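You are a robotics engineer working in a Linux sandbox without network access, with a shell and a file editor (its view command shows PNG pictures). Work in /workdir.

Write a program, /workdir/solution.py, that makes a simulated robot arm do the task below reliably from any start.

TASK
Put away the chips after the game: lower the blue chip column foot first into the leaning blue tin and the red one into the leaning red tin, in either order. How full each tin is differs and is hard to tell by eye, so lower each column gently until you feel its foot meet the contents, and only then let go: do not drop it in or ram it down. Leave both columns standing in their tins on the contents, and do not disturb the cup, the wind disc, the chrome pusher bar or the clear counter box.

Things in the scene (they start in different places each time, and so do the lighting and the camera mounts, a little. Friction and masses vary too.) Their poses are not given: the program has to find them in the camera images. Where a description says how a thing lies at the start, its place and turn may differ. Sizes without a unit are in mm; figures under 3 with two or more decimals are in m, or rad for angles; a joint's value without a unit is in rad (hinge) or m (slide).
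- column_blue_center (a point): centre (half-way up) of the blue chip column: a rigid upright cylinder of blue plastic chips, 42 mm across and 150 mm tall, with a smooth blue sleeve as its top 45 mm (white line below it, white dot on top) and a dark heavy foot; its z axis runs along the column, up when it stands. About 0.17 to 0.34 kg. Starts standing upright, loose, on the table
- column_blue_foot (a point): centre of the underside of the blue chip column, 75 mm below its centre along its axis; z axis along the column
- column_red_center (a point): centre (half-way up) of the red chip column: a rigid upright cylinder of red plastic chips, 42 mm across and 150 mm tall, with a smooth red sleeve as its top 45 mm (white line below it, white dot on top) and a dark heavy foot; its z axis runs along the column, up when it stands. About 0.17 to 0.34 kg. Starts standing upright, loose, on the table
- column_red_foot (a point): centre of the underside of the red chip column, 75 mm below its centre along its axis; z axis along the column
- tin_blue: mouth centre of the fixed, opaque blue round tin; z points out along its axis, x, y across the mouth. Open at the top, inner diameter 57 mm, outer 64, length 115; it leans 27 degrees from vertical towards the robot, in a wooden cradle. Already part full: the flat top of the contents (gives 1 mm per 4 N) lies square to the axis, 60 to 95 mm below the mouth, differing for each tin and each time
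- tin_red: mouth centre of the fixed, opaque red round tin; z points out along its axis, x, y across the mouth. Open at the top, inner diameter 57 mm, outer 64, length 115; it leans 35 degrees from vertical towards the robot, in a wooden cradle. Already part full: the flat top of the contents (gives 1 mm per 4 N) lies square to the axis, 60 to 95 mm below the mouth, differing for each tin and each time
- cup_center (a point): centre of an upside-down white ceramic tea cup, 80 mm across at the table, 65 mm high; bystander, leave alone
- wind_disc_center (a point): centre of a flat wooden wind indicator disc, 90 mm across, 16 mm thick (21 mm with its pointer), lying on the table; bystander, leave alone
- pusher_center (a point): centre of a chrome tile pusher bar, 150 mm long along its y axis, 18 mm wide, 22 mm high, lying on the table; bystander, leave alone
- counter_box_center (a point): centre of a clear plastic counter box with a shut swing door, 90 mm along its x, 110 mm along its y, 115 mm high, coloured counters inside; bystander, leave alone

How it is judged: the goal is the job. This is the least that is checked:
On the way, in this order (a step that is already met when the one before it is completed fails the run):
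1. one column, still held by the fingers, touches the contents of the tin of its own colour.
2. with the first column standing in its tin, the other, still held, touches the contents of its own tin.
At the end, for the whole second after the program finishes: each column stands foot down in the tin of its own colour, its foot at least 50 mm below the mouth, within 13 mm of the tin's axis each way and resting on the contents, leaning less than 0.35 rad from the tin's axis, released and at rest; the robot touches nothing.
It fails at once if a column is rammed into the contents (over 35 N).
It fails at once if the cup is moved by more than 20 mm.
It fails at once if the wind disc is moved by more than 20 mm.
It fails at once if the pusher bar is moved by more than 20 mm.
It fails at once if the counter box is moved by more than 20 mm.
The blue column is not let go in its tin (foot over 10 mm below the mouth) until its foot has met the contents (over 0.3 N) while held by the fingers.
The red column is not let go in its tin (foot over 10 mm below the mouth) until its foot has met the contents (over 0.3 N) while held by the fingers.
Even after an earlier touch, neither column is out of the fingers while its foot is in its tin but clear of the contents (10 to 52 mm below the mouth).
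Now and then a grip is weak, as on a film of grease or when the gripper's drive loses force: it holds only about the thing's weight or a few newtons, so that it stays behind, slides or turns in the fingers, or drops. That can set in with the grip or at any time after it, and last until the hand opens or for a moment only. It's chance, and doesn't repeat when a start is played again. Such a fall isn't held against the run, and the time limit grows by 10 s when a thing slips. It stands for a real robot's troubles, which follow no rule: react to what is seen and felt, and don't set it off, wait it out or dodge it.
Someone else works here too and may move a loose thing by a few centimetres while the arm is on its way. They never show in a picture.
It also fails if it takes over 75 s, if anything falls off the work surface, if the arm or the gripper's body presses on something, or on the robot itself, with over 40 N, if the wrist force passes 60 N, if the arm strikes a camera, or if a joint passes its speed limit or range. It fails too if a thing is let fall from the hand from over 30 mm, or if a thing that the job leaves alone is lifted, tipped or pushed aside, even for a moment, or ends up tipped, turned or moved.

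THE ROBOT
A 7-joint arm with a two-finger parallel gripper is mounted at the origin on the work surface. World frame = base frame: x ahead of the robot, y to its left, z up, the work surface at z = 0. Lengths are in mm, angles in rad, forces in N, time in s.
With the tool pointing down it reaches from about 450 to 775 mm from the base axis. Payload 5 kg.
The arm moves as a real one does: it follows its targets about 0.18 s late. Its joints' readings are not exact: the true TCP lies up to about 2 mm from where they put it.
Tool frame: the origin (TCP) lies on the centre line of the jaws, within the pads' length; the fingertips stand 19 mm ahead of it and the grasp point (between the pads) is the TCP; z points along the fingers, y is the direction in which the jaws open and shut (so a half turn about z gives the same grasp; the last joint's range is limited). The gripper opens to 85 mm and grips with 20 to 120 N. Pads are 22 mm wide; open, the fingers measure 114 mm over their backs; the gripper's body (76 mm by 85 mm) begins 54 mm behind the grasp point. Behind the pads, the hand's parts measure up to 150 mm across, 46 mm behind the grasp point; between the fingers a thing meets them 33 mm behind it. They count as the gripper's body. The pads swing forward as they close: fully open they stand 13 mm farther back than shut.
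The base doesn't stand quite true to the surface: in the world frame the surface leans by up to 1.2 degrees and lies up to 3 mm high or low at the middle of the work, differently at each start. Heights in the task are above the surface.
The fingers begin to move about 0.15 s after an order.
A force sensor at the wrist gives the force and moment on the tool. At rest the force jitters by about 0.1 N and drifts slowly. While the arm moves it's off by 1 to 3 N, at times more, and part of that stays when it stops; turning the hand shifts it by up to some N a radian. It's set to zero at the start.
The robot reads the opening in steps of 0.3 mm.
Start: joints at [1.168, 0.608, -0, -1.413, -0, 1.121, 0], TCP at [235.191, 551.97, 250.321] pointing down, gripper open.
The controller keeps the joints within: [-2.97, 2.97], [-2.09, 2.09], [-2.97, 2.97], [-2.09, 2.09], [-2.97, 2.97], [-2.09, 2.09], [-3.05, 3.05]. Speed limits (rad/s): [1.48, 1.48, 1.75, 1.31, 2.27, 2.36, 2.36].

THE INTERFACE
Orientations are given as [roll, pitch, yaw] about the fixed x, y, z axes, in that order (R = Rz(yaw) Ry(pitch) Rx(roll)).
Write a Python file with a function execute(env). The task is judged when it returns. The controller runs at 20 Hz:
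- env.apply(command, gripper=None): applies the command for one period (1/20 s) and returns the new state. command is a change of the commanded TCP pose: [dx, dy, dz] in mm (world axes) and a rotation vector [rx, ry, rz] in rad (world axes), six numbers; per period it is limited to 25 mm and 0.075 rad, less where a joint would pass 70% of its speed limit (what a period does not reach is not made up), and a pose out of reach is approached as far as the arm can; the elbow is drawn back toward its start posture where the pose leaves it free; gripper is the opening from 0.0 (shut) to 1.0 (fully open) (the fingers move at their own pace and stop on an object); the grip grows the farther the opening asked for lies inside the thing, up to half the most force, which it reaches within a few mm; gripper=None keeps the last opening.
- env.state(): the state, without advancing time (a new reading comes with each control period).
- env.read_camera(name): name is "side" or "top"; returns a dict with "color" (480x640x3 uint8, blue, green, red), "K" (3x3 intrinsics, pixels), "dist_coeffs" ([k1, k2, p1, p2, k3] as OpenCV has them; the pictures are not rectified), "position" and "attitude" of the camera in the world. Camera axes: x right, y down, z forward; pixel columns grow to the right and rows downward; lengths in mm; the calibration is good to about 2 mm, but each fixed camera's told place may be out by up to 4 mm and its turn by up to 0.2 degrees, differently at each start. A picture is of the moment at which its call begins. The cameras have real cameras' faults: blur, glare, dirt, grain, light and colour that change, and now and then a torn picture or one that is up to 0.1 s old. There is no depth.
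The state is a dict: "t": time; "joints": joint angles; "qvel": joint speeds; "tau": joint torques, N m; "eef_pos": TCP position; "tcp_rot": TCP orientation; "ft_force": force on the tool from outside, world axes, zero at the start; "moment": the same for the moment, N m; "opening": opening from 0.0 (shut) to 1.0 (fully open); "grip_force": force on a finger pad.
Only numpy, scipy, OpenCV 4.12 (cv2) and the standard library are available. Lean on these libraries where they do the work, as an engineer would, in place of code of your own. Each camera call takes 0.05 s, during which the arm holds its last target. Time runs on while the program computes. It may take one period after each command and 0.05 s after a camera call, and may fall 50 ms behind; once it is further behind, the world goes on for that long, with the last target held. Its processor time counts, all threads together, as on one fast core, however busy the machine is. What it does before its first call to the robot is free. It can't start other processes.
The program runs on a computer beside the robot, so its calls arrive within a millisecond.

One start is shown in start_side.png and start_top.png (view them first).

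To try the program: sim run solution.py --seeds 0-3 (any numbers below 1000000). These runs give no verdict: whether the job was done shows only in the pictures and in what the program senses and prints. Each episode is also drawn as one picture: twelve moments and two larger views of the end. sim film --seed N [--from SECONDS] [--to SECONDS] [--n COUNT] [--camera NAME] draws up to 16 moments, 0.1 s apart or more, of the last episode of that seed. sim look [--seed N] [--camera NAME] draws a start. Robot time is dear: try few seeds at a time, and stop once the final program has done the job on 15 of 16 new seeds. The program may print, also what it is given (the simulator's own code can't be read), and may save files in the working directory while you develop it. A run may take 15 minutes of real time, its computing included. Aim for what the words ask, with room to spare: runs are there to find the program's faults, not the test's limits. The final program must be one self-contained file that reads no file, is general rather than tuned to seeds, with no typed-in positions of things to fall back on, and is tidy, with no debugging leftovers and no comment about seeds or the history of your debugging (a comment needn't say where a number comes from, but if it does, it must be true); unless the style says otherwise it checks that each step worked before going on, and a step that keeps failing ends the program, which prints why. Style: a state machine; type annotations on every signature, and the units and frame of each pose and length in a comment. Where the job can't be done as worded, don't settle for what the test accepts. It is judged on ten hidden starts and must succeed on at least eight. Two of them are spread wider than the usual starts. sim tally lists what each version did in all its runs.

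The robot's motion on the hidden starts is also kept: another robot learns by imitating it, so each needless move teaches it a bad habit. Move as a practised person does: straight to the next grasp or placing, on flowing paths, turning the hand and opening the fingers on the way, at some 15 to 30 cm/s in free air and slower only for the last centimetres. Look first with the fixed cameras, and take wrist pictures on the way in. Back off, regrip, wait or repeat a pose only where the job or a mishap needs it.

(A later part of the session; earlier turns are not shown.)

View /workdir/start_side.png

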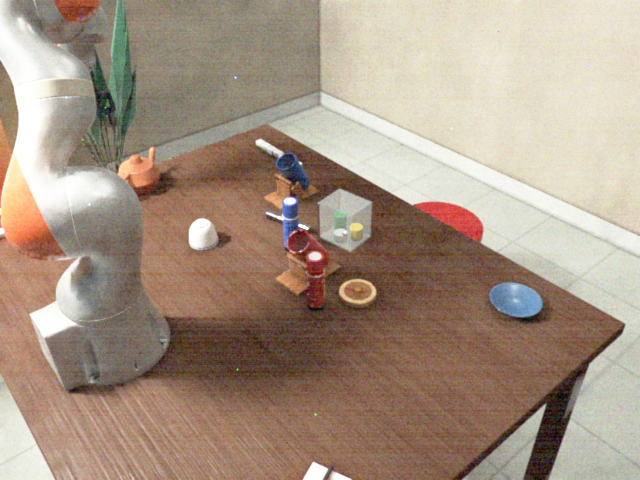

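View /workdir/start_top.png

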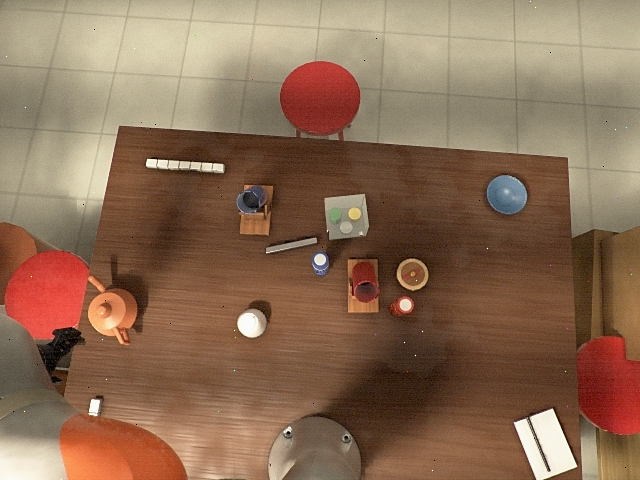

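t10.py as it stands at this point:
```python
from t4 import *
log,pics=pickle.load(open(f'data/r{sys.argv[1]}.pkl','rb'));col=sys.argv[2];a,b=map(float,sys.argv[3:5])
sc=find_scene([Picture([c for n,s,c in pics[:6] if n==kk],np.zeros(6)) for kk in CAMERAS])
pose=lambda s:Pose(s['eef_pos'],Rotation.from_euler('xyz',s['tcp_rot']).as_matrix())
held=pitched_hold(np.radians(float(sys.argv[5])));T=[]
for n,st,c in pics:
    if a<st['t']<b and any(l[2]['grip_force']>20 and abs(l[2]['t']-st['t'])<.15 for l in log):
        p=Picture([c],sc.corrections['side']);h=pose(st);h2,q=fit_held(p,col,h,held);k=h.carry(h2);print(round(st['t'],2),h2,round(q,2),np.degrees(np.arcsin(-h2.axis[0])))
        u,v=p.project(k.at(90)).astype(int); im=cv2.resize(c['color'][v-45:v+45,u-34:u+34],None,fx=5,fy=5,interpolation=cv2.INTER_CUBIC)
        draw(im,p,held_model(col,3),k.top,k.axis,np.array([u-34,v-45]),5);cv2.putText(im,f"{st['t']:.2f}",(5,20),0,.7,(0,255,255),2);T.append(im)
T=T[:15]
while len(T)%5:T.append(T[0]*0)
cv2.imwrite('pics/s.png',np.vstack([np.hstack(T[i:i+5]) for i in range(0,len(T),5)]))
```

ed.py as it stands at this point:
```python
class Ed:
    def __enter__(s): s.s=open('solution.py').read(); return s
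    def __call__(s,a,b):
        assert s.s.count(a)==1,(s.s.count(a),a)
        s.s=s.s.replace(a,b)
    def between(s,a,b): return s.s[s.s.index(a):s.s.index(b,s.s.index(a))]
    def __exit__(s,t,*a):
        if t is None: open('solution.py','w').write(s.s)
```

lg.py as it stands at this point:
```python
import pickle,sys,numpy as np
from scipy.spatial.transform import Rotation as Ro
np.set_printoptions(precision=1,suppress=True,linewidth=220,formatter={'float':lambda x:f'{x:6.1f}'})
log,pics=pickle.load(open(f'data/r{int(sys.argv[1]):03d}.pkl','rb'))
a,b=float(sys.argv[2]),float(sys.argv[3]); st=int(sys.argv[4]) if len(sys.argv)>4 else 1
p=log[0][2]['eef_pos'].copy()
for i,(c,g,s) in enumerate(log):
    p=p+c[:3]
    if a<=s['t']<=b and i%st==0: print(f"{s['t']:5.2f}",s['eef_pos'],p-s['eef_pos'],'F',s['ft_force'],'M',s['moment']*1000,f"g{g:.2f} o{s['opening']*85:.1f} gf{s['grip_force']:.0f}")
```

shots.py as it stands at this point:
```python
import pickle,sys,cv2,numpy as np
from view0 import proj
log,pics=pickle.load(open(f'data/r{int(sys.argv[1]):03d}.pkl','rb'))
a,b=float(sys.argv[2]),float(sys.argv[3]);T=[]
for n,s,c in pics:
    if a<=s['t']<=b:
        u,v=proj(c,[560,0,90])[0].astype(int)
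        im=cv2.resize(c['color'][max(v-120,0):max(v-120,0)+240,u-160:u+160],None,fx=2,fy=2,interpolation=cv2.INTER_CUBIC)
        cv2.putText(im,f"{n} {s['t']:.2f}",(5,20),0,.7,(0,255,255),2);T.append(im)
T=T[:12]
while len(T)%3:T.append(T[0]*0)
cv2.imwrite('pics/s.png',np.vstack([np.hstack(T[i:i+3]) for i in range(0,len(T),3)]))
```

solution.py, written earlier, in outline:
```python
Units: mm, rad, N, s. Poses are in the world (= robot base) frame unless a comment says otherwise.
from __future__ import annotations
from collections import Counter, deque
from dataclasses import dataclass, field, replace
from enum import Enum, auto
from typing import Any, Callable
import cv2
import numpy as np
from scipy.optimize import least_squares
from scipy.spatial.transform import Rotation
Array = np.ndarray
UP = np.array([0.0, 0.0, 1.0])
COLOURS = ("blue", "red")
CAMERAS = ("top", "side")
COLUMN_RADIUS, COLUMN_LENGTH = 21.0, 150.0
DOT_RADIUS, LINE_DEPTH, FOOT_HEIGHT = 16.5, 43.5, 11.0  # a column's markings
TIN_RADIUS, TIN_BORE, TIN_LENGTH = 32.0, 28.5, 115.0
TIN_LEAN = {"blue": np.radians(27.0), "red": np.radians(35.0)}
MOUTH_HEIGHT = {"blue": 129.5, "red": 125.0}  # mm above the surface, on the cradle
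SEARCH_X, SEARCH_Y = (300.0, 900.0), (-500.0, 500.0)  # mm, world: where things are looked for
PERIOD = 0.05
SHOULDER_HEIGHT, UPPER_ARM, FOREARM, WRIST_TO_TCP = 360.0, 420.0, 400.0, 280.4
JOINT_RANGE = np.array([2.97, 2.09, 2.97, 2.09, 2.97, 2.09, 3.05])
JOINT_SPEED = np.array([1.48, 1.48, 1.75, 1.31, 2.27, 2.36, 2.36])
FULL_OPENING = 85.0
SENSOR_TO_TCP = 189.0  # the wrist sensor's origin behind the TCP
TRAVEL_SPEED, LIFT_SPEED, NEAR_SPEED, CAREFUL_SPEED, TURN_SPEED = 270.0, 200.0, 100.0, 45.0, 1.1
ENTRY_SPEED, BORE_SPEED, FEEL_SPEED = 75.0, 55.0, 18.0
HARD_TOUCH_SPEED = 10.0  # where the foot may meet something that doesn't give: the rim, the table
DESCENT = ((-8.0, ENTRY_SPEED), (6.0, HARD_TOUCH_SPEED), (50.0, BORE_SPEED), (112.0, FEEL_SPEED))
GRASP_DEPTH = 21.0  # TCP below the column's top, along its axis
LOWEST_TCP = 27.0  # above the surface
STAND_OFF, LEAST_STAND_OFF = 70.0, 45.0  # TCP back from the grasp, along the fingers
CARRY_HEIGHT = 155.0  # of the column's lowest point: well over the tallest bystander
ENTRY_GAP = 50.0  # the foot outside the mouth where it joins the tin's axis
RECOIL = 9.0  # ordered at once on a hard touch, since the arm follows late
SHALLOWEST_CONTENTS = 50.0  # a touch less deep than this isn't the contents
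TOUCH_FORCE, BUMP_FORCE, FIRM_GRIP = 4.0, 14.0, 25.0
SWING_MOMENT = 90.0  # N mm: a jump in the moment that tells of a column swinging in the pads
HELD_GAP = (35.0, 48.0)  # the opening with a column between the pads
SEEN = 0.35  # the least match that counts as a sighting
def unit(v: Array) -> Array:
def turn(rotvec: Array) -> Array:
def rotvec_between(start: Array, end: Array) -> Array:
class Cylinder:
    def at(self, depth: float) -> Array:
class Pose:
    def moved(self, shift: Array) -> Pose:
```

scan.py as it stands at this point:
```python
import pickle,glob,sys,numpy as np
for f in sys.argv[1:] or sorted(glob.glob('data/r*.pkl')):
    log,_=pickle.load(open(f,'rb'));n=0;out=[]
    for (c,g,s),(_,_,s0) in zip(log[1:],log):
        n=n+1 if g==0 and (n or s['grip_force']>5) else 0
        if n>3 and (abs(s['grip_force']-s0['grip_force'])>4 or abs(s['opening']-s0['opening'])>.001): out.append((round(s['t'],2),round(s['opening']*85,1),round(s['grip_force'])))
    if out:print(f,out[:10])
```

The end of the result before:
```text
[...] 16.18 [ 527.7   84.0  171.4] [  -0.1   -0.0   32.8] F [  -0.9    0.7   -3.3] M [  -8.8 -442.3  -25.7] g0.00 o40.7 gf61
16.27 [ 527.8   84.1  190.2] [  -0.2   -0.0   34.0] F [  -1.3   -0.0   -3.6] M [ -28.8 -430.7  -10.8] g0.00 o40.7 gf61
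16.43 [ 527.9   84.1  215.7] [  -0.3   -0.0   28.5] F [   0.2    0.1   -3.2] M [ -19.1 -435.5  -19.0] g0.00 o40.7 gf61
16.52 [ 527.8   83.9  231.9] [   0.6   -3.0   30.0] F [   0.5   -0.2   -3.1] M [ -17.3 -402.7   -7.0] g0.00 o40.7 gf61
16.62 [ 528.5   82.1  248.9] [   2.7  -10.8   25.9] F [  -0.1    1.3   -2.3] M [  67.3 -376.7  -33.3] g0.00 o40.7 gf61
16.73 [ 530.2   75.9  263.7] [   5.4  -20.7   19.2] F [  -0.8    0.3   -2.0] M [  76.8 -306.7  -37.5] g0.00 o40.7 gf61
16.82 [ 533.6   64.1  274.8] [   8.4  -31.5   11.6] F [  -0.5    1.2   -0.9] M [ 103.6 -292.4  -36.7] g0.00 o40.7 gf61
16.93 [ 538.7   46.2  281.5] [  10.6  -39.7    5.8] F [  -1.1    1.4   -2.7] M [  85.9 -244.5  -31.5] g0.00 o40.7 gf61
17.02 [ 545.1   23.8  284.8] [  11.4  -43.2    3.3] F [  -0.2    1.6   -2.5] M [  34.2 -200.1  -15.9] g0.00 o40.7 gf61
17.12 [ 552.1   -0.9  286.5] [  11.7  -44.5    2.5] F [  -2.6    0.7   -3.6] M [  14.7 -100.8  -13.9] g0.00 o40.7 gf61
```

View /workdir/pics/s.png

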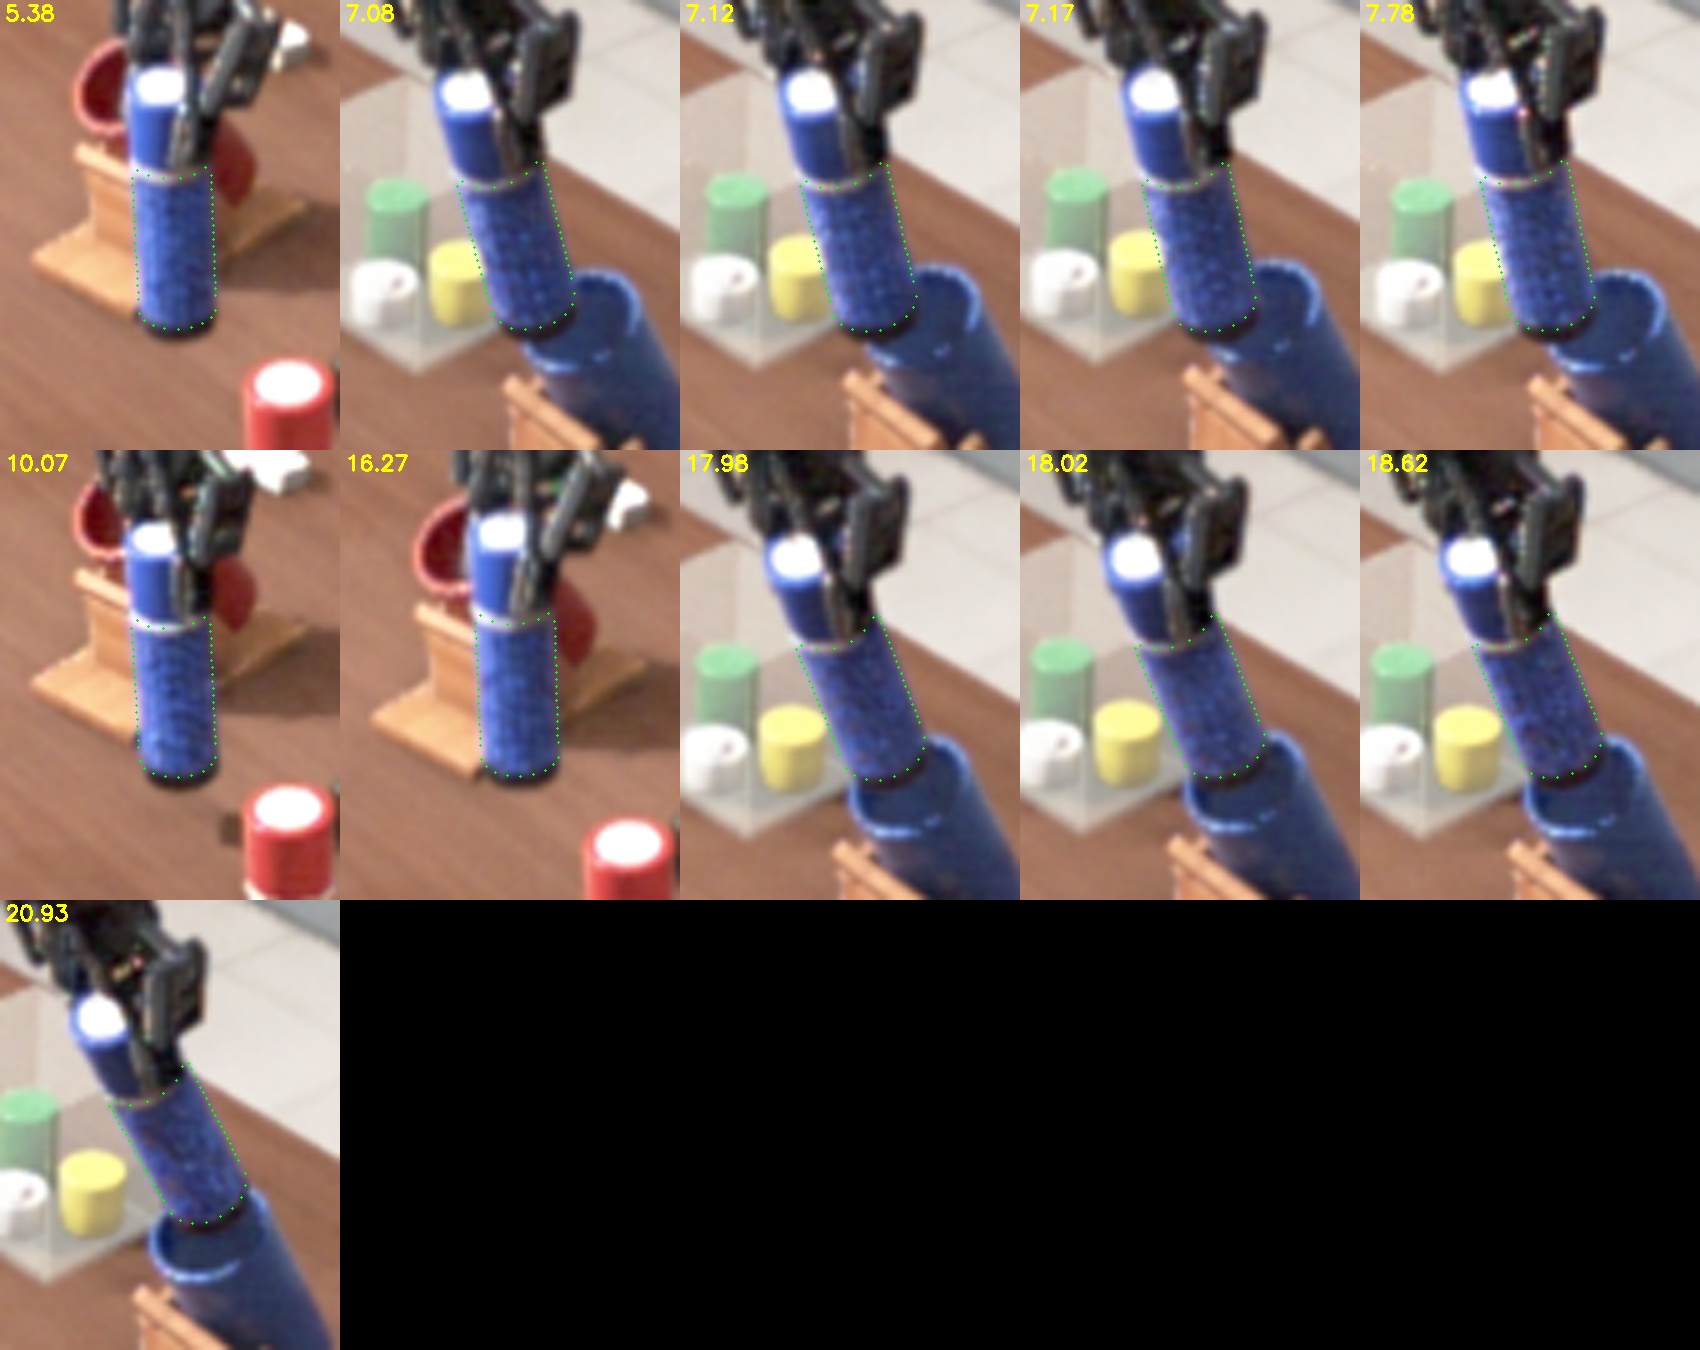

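```bash
cd /workdir; python3 t10.py 350731 blue 5 12 15;python3 t10.py 44750 red 28 36 15; cat > t11.py <<'E'
import pickle,glob,numpy as np
from solution import *
for f in sorted(glob.glob('data/r*.pkl')):
    log,pics=pickle.load(open(f,'rb'));S=[l[2] for l in log]
    out=[]
    for i in [i for i in range(1,len(S)-20) if S[i]['grip_force']>40>=S[i-1]['grip_force'] and S[i-3]['opening']>.55]:
        R=Rotation.from_euler('xyz',S[i]['tcp_rot']).as_matrix()
        dM=(np.mean([s['moment'] for s in S[i+4:i+14]],0)-np.mean([s['moment'] for s in S[i-8:i-3]],0))*1000@R[:,1]
        out.append((round(dM/(189*np.hypot(*R[:2,2])),1),round(np.degrees(np.arccos(-R[2,2])))))
    print(f,out)
E
python3 t11.py | sed 's/np.float64//g'
```

```text
5.41 Cylinder(top=array([ -3.3 ,   1.15, -18.51]), axis=array([-0.23,  0.  , -0.97])) 0.82 13.503576781638516
7.11 Cylinder(top=array([ -5.99,  -0.24, -18.8 ]), axis=array([-0.27,  0.  , -0.96])) 0.59 15.515973679934289
8.76 Cylinder(top=array([ -6.01,  -0.27, -18.71]), axis=array([-0.27, -0.  , -0.96])) 0.6 15.45804066157614
10.81 Cylinder(top=array([ -5.83,  -0.16, -18.52]), axis=array([-0.27,  0.  , -0.96])) 0.6 15.568055676659903
28.93 Cylinder(top=array([ -4.7 ,   0.79, -19.52]), axis=array([-0.24, -0.  , -0.97])) 0.69 13.890041508280785
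30.77 Cylinder(top=array([ -6.71,  -0.26, -19.4 ]), axis=array([-0.27, -0.  , -0.96])) 0.6 15.6406193296774
32.73 Cylinder(top=array([ -6.8 ,  -0.51, -19.15]), axis=array([-0.28,  0.  , -0.96])) 0.55 16.043535293023137
data/r125108.pkl [((3.4), 22), ((2.7), 15)]
data/r139787.pkl [((2.5), 29), ((4.0), 15)]
data/r23128.pkl [((4.0), 15), ((2.9), 15)]
data/r266971.pkl [((3.5), 15), ((2.8), 15)]
data/r2963.pkl [((2.2), 15), ((3.7), 15)]
data/r303270.pkl [((2.3), 29)]
data/r350731.pkl [((3.7), 15), ((3.5), 15)]
data/r44750.pkl [((3.6), 15), ((3.4), 15), ((3.5), 15)]
data/r519525.pkl [((3.8), 15), ((2.4), 15)]
data/r5757.pkl [((2.3), 29), ((3.2), 36)]
data/r599898.pkl [((2.3), 29), ((3.2), 36)]
data/r610219.pkl [((2.5), 29), ((4.0), 15)]
data/r610339.pkl [((3.8), 15), ((2.7), 15)]
data/r65889.pkl [((2.3), 29), ((2.3), 15)]
data/r662397.pkl [((1.8), 14), ((2.9), 15)]
data/r756469.pkl [((3.1), 22), ((2.9), 15)]
data/r78379.pkl [((3.0), 22), ((3.0), 15)]
data/r821487.pkl [((2.3), 29)]
data/r844439.pkl [((3.5), 15), ((2.4), 22)]
data/r844728.pkl [((2.6), 15), ((2.2), 15)]
```

```bash
cd /workdir; python3 - <<'E'
from ed import Ed
with Ed() as r:
    r('''        """Follow a route to its end, or to a bump that is new."""''','''        """Follow a route and come to rest, at its end or at a bump that is new."""''')
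    r('while not self.arrived(1.0):','while not self.arrived(1.0) or self.idle_periods < 3:')
    r('''            was_free = not self.bumped
''','''            was_free = not self.bumped
''')
E
cat > inj_tor.txt <<'E'
_D=[18,21,24,15,21]
GRASP_DEPTH=_D.pop(0)
MOST_VISITS.clear()
def _carry(self):
    global GRASP_DEPTH
    arm=self.arm;up=arm.lead.moved(185*UP);h0=self.held;out=[]
    arm.go([(up,200)])
    for a in (0,35,55,75):
        arm.go([(Pose(up.p,turn(np.radians(a)*up.R[:,1])@up.R),200)]);arm.wait(.3)
        h,s,w=self.look_at_hold();out.append((a,round(s,1),round(float(np.degrees(w)),1)))
    print('depth',GRASP_DEPTH,out);arm.go([(up,200)]);self.held=self.look_at_hold()[0]
    if not _D: self.set_down(); return State.DONE
    GRASP_DEPTH=_D.pop(0)
    return State.SET_DOWN
Job.carry=_carry
E
cat solution.py inj_tor.txt wrap.txt > dev.py; sim run dev.py --seeds 16,5 | grep -v -E "drawn|setting|found"
```

```text
seed 16: stopped at 75.00 s: out of time (75.0 s, 0.26 s of it while the program computed)
  peaks (forces smoothed over 0.04 s; joint_speed as a share of its limit): {'wrist_N': 14.24, 'joint_speed': 0.7}; upsets: ['column_blue was moved 20 mm at 2.3 s']
  printed:
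    log 184581
      2.6 s  blue: the column has moved by 20 mm
    depth 18 [(0, 1.2, 1.5), (35, 0.5, 0.2), (55, -0.2, 0.5), (75, -0.9, 1.4)]
    depth 21 [(0, -0.0, 1.7), (35, 0.9, 0.3), (55, 0.6, 0.5), (75, -0.3, 1.4)]
    depth 24 [(0, 0.5, 1.4), (35, 0.9, 0.5), (55, 1.7, 0.6), (75, 0.2, 1.6)]
seed 5: ran (29.96 s, 0.41 s of it while the program computed)
  peaks (forces smoothed over 0.04 s; joint_speed as a share of its limit): {'wrist_N': 9.61, 'joint_speed': 0.7}
  printed:
    log 169146
    depth 18 [(0, 0.6, 1.7), (35, 1.1, 0.3), (55, 1.4, 0.1), (75, 1.9, 0.8)]
    Stopped: there is no way to grip the blue column where it is.
2 run
```

```bash
cd /workdir; python3 lg.py 169146 12 30 8;  python3 shots.py 169146 14 30
```

View /workdir/pics/s.png

```text
12.18 [ 544.6  104.8  381.5] [-211.8  -63.3 -137.2] F [   0.3   -1.1   -2.1] M [ 131.1 1532.0   14.1] g0.00 o40.4 gf61
12.58 [ 563.6  112.9  392.8] [-230.8  -71.4 -148.6] F [  -0.0   -0.3   -2.8] M [ 164.3 1594.1   24.2] g0.00 o40.4 gf61
12.98 [ 565.6  113.9  394.1] [-232.8  -72.4 -149.8] F [  -0.4   -0.1   -2.9] M [ 164.0 1644.7   22.5] g0.00 o40.4 gf61
13.38 [ 568.8  115.4  395.3] [-355.4 -114.0 -226.9] F [  -0.3   -0.1   -3.3] M [ 143.1 1660.3   33.9] g0.00 o40.4 gf61
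13.78 [ 570.7  116.5  396.0] [-357.3 -115.1 -227.6] F [  -0.2   -0.3   -3.2] M [ 134.8 1673.6   19.3] g0.00 o40.4 gf61
14.18 [ 573.8  118.4  396.9] [-484.9 -159.7 -306.3] F [  -0.3    0.6   -2.9] M [ 157.3 1665.6   39.4] g0.00 o40.4 gf61
14.63 [ 575.7  119.7  397.3] [-486.7 -161.0 -306.7] F [  -0.1   -0.2   -3.3] M [ 124.2 1698.9   23.7] g0.00 o40.4 gf61
15.03 [ 575.9  118.6  397.3] [-487.0 -159.9 -306.7] F [  -0.2    0.6   -2.8] M [ 146.8 1550.0   26.8] g0.00 o40.4 gf61
15.43 [ 575.9  119.0  397.4] [-487.0 -160.3 -306.8] F [   0.3    0.0   -3.2] M [ 116.6 1405.0   16.7] g0.00 o40.4 gf61
15.83 [ 576.0  118.8  397.3] [-487.1 -160.1 -306.7] F [   0.3   -0.6   -2.9] M [ 128.6 1227.1   30.0] g0.00 o40.4 gf61
16.23 [ 576.6  118.3  396.8] [-487.7 -159.6 -306.2] F [   0.0    0.2   -3.7] M [  45.4  737.8   -7.3] g0.00 o40.4 gf61
16.63 [ 576.5  119.7  396.7] [-487.6 -161.0 -306.2] F [   0.0   -0.4   -2.6] M [  19.5   34.4    0.1] g0.00 o40.4 gf61
17.03 [ 576.1  119.8  397.1] [-487.2 -161.1 -306.5] F [   1.2   -0.4   -3.0] M [ -66.1 -440.9   -1.4] g0.00 o40.4 gf61
17.43 [ 575.9  119.7  397.4] [-487.0 -161.0 -306.8] F [   0.9   -0.1   -3.1] M [ -39.4 -465.7  -30.4] g0.00 o40.4 gf61
17.83 [ 569.9  117.5  393.6] [-610.6 -204.7 -382.2] F [   0.3   -0.4   -4.1] M [ -87.8 -461.7  -20.3] g0.00 o40.4 gf61
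18.23 [ 567.9  116.8  392.4] [-608.6 -204.0 -381.0] F [   0.8   -0.6   -3.2] M [ -65.7 -490.5  -25.8] g0.00 o40.4 gf61
18.68 [ 561.1  114.2  385.8] [-723.3 -244.5 -461.0] F [   0.4   -0.4   -2.4] M [ -70.9 -442.4  -23.2] g0.00 o40.4 gf61
19.08 [ 560.5  113.3  335.7] [-722.3 -244.4 -483.4] F [   0.8   -0.4   -3.0] M [ -73.6 -472.9  -20.3] g0.00 o40.4 gf61
19.48 [ 560.8  112.3  261.9] [-722.2 -244.2 -470.1] F [   1.1    0.5   -4.0] M [ -45.9 -476.3  -34.7] g0.00 o40.4 gf61
19.88 [ 560.7  111.9  238.9] [-722.0 -243.9 -450.7] F [   0.9   -0.4   -3.2] M [ -67.6 -457.3  -11.8] g0.00 o40.4 gf61
20.28 [ 560.8  111.9  238.3] [-722.1 -243.9 -450.1] F [   0.6   -0.6   -2.9] M [ -66.1 -457.9  -15.7] g0.00 o40.4 gf61
20.68 [ 551.1  108.5  232.3] [-825.9 -280.4 -513.1] F [   0.7   -0.6   -3.1] M [ -70.0 -457.8  -17.7] g0.00 o40.4 gf61
21.08 [ 550.5  108.3  231.9] [-825.3 -280.2 -512.8] F [   0.8   -0.5   -2.7] M [ -75.7 -463.6  -10.7] g0.00 o40.4 gf61
21.53 [ 540.4  104.8  220.9] [-918.8 -312.6 -577.5] F [   0.7   -0.5   -2.8] M [ -96.1 -468.5  -26.7] g0.00 o40.4 gf61
21.93 [ 539.5  105.3  201.4] [-918.2 -312.7 -573.2] F [   1.1   -0.3   -3.0] M [ -58.3 -449.7  -32.5] g0.00 o40.4 gf61
22.33 [ 539.4  105.4  195.0] [-918.1 -312.8 -570.8] F [   0.8    0.1   -2.7] M [ -50.4 -440.1  -31.7] g0.00 o40.4 gf61
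22.73 [ 539.4  105.4  191.0] [-918.1 -312.8 -570.8] F [   0.9   -0.1   -2.8] M [ -58.6 -438.6  -27.2] g0.00 o40.4 gf61
23.13 [ 539.4  105.4  187.0] [-918.1 -312.8 -570.8] F [   0.5   -0.5   -3.2] M [ -90.7 -434.1  -19.6] g0.00 o40.4 gf61
23.53 [ 539.4  105.4  183.0] [-918.1 -312.8 -570.6] F [   0.6   -0.1   -3.1] M [ -64.2 -429.5  -17.7] g0.00 o40.4 gf61
23.93 [ 543.8  106.9  183.4] [-829.7 -281.7 -513.5] F [   0.4    0.0   -3.3] M [ -65.6 -475.7  -24.9] g1.00 o40.4 gf61
24.33 [ 550.7  109.0  189.5] [-834.4 -284.2 -510.6] F [   0.2   -0.1   -0.5] M [ -60.9 -300.1  -14.9] g1.00 o84.9 gf0
24.73 [ 555.4  108.4  208.0] [-835.4 -284.1 -513.8] F [   1.0   -0.5   -0.2] M [ -76.7 -309.0  -12.4] g1.00 o84.9 gf0
25.13 [ 556.2  108.3  211.5] [-836.2 -284.0 -517.4] F [   1.0   -0.6   -0.2] M [ -78.8 -328.7  -26.6] g1.00 o84.9 gf0
25.53 [ 554.6  107.7  210.9] [-845.6 -287.2 -521.4] F [   1.8    0.1    0.4] M [ -29.9 -355.2  -24.8] g1.00 o84.9 gf0
26.03 [ 545.4  104.6  207.0] [-836.4 -284.0 -517.5] F [   0.9   -0.3    0.1] M [ -62.1 -314.9  -28.7] g1.00 o84.9 gf0
26.53 [ 540.7  114.1  209.9] [-846.6 -262.8 -511.0] F [   2.1   -1.6   -1.1] M [-136.3 -335.9    6.0] g1.00 o84.9 gf0
26.93 [ 505.9  188.0  232.4] [-856.3 -244.3 -505.4] F [   0.8   -0.9    1.1] M [ -72.3 -234.7   -8.0] g1.00 o84.9 gf0
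27.33 [ 461.0  281.3  260.7] [-856.6 -243.8 -505.1] F [   1.4    0.7   -0.1] M [ -52.0 -152.9  -16.1] g1.00 o84.9 gf0
27.73 [ 422.0  361.4  285.1] [-844.2 -268.4 -512.6] F [  -0.0   -0.5    1.1] M [   2.8  -38.6   -6.7] g1.00 o84.9 gf0
28.32 [ 413.9  377.3  290.0] [-836.3 -284.0 -517.5] F [   0.9   -0.5   -0.4] M [ -37.8  -49.7  -13.3] g1.00 o84.9 gf0
```

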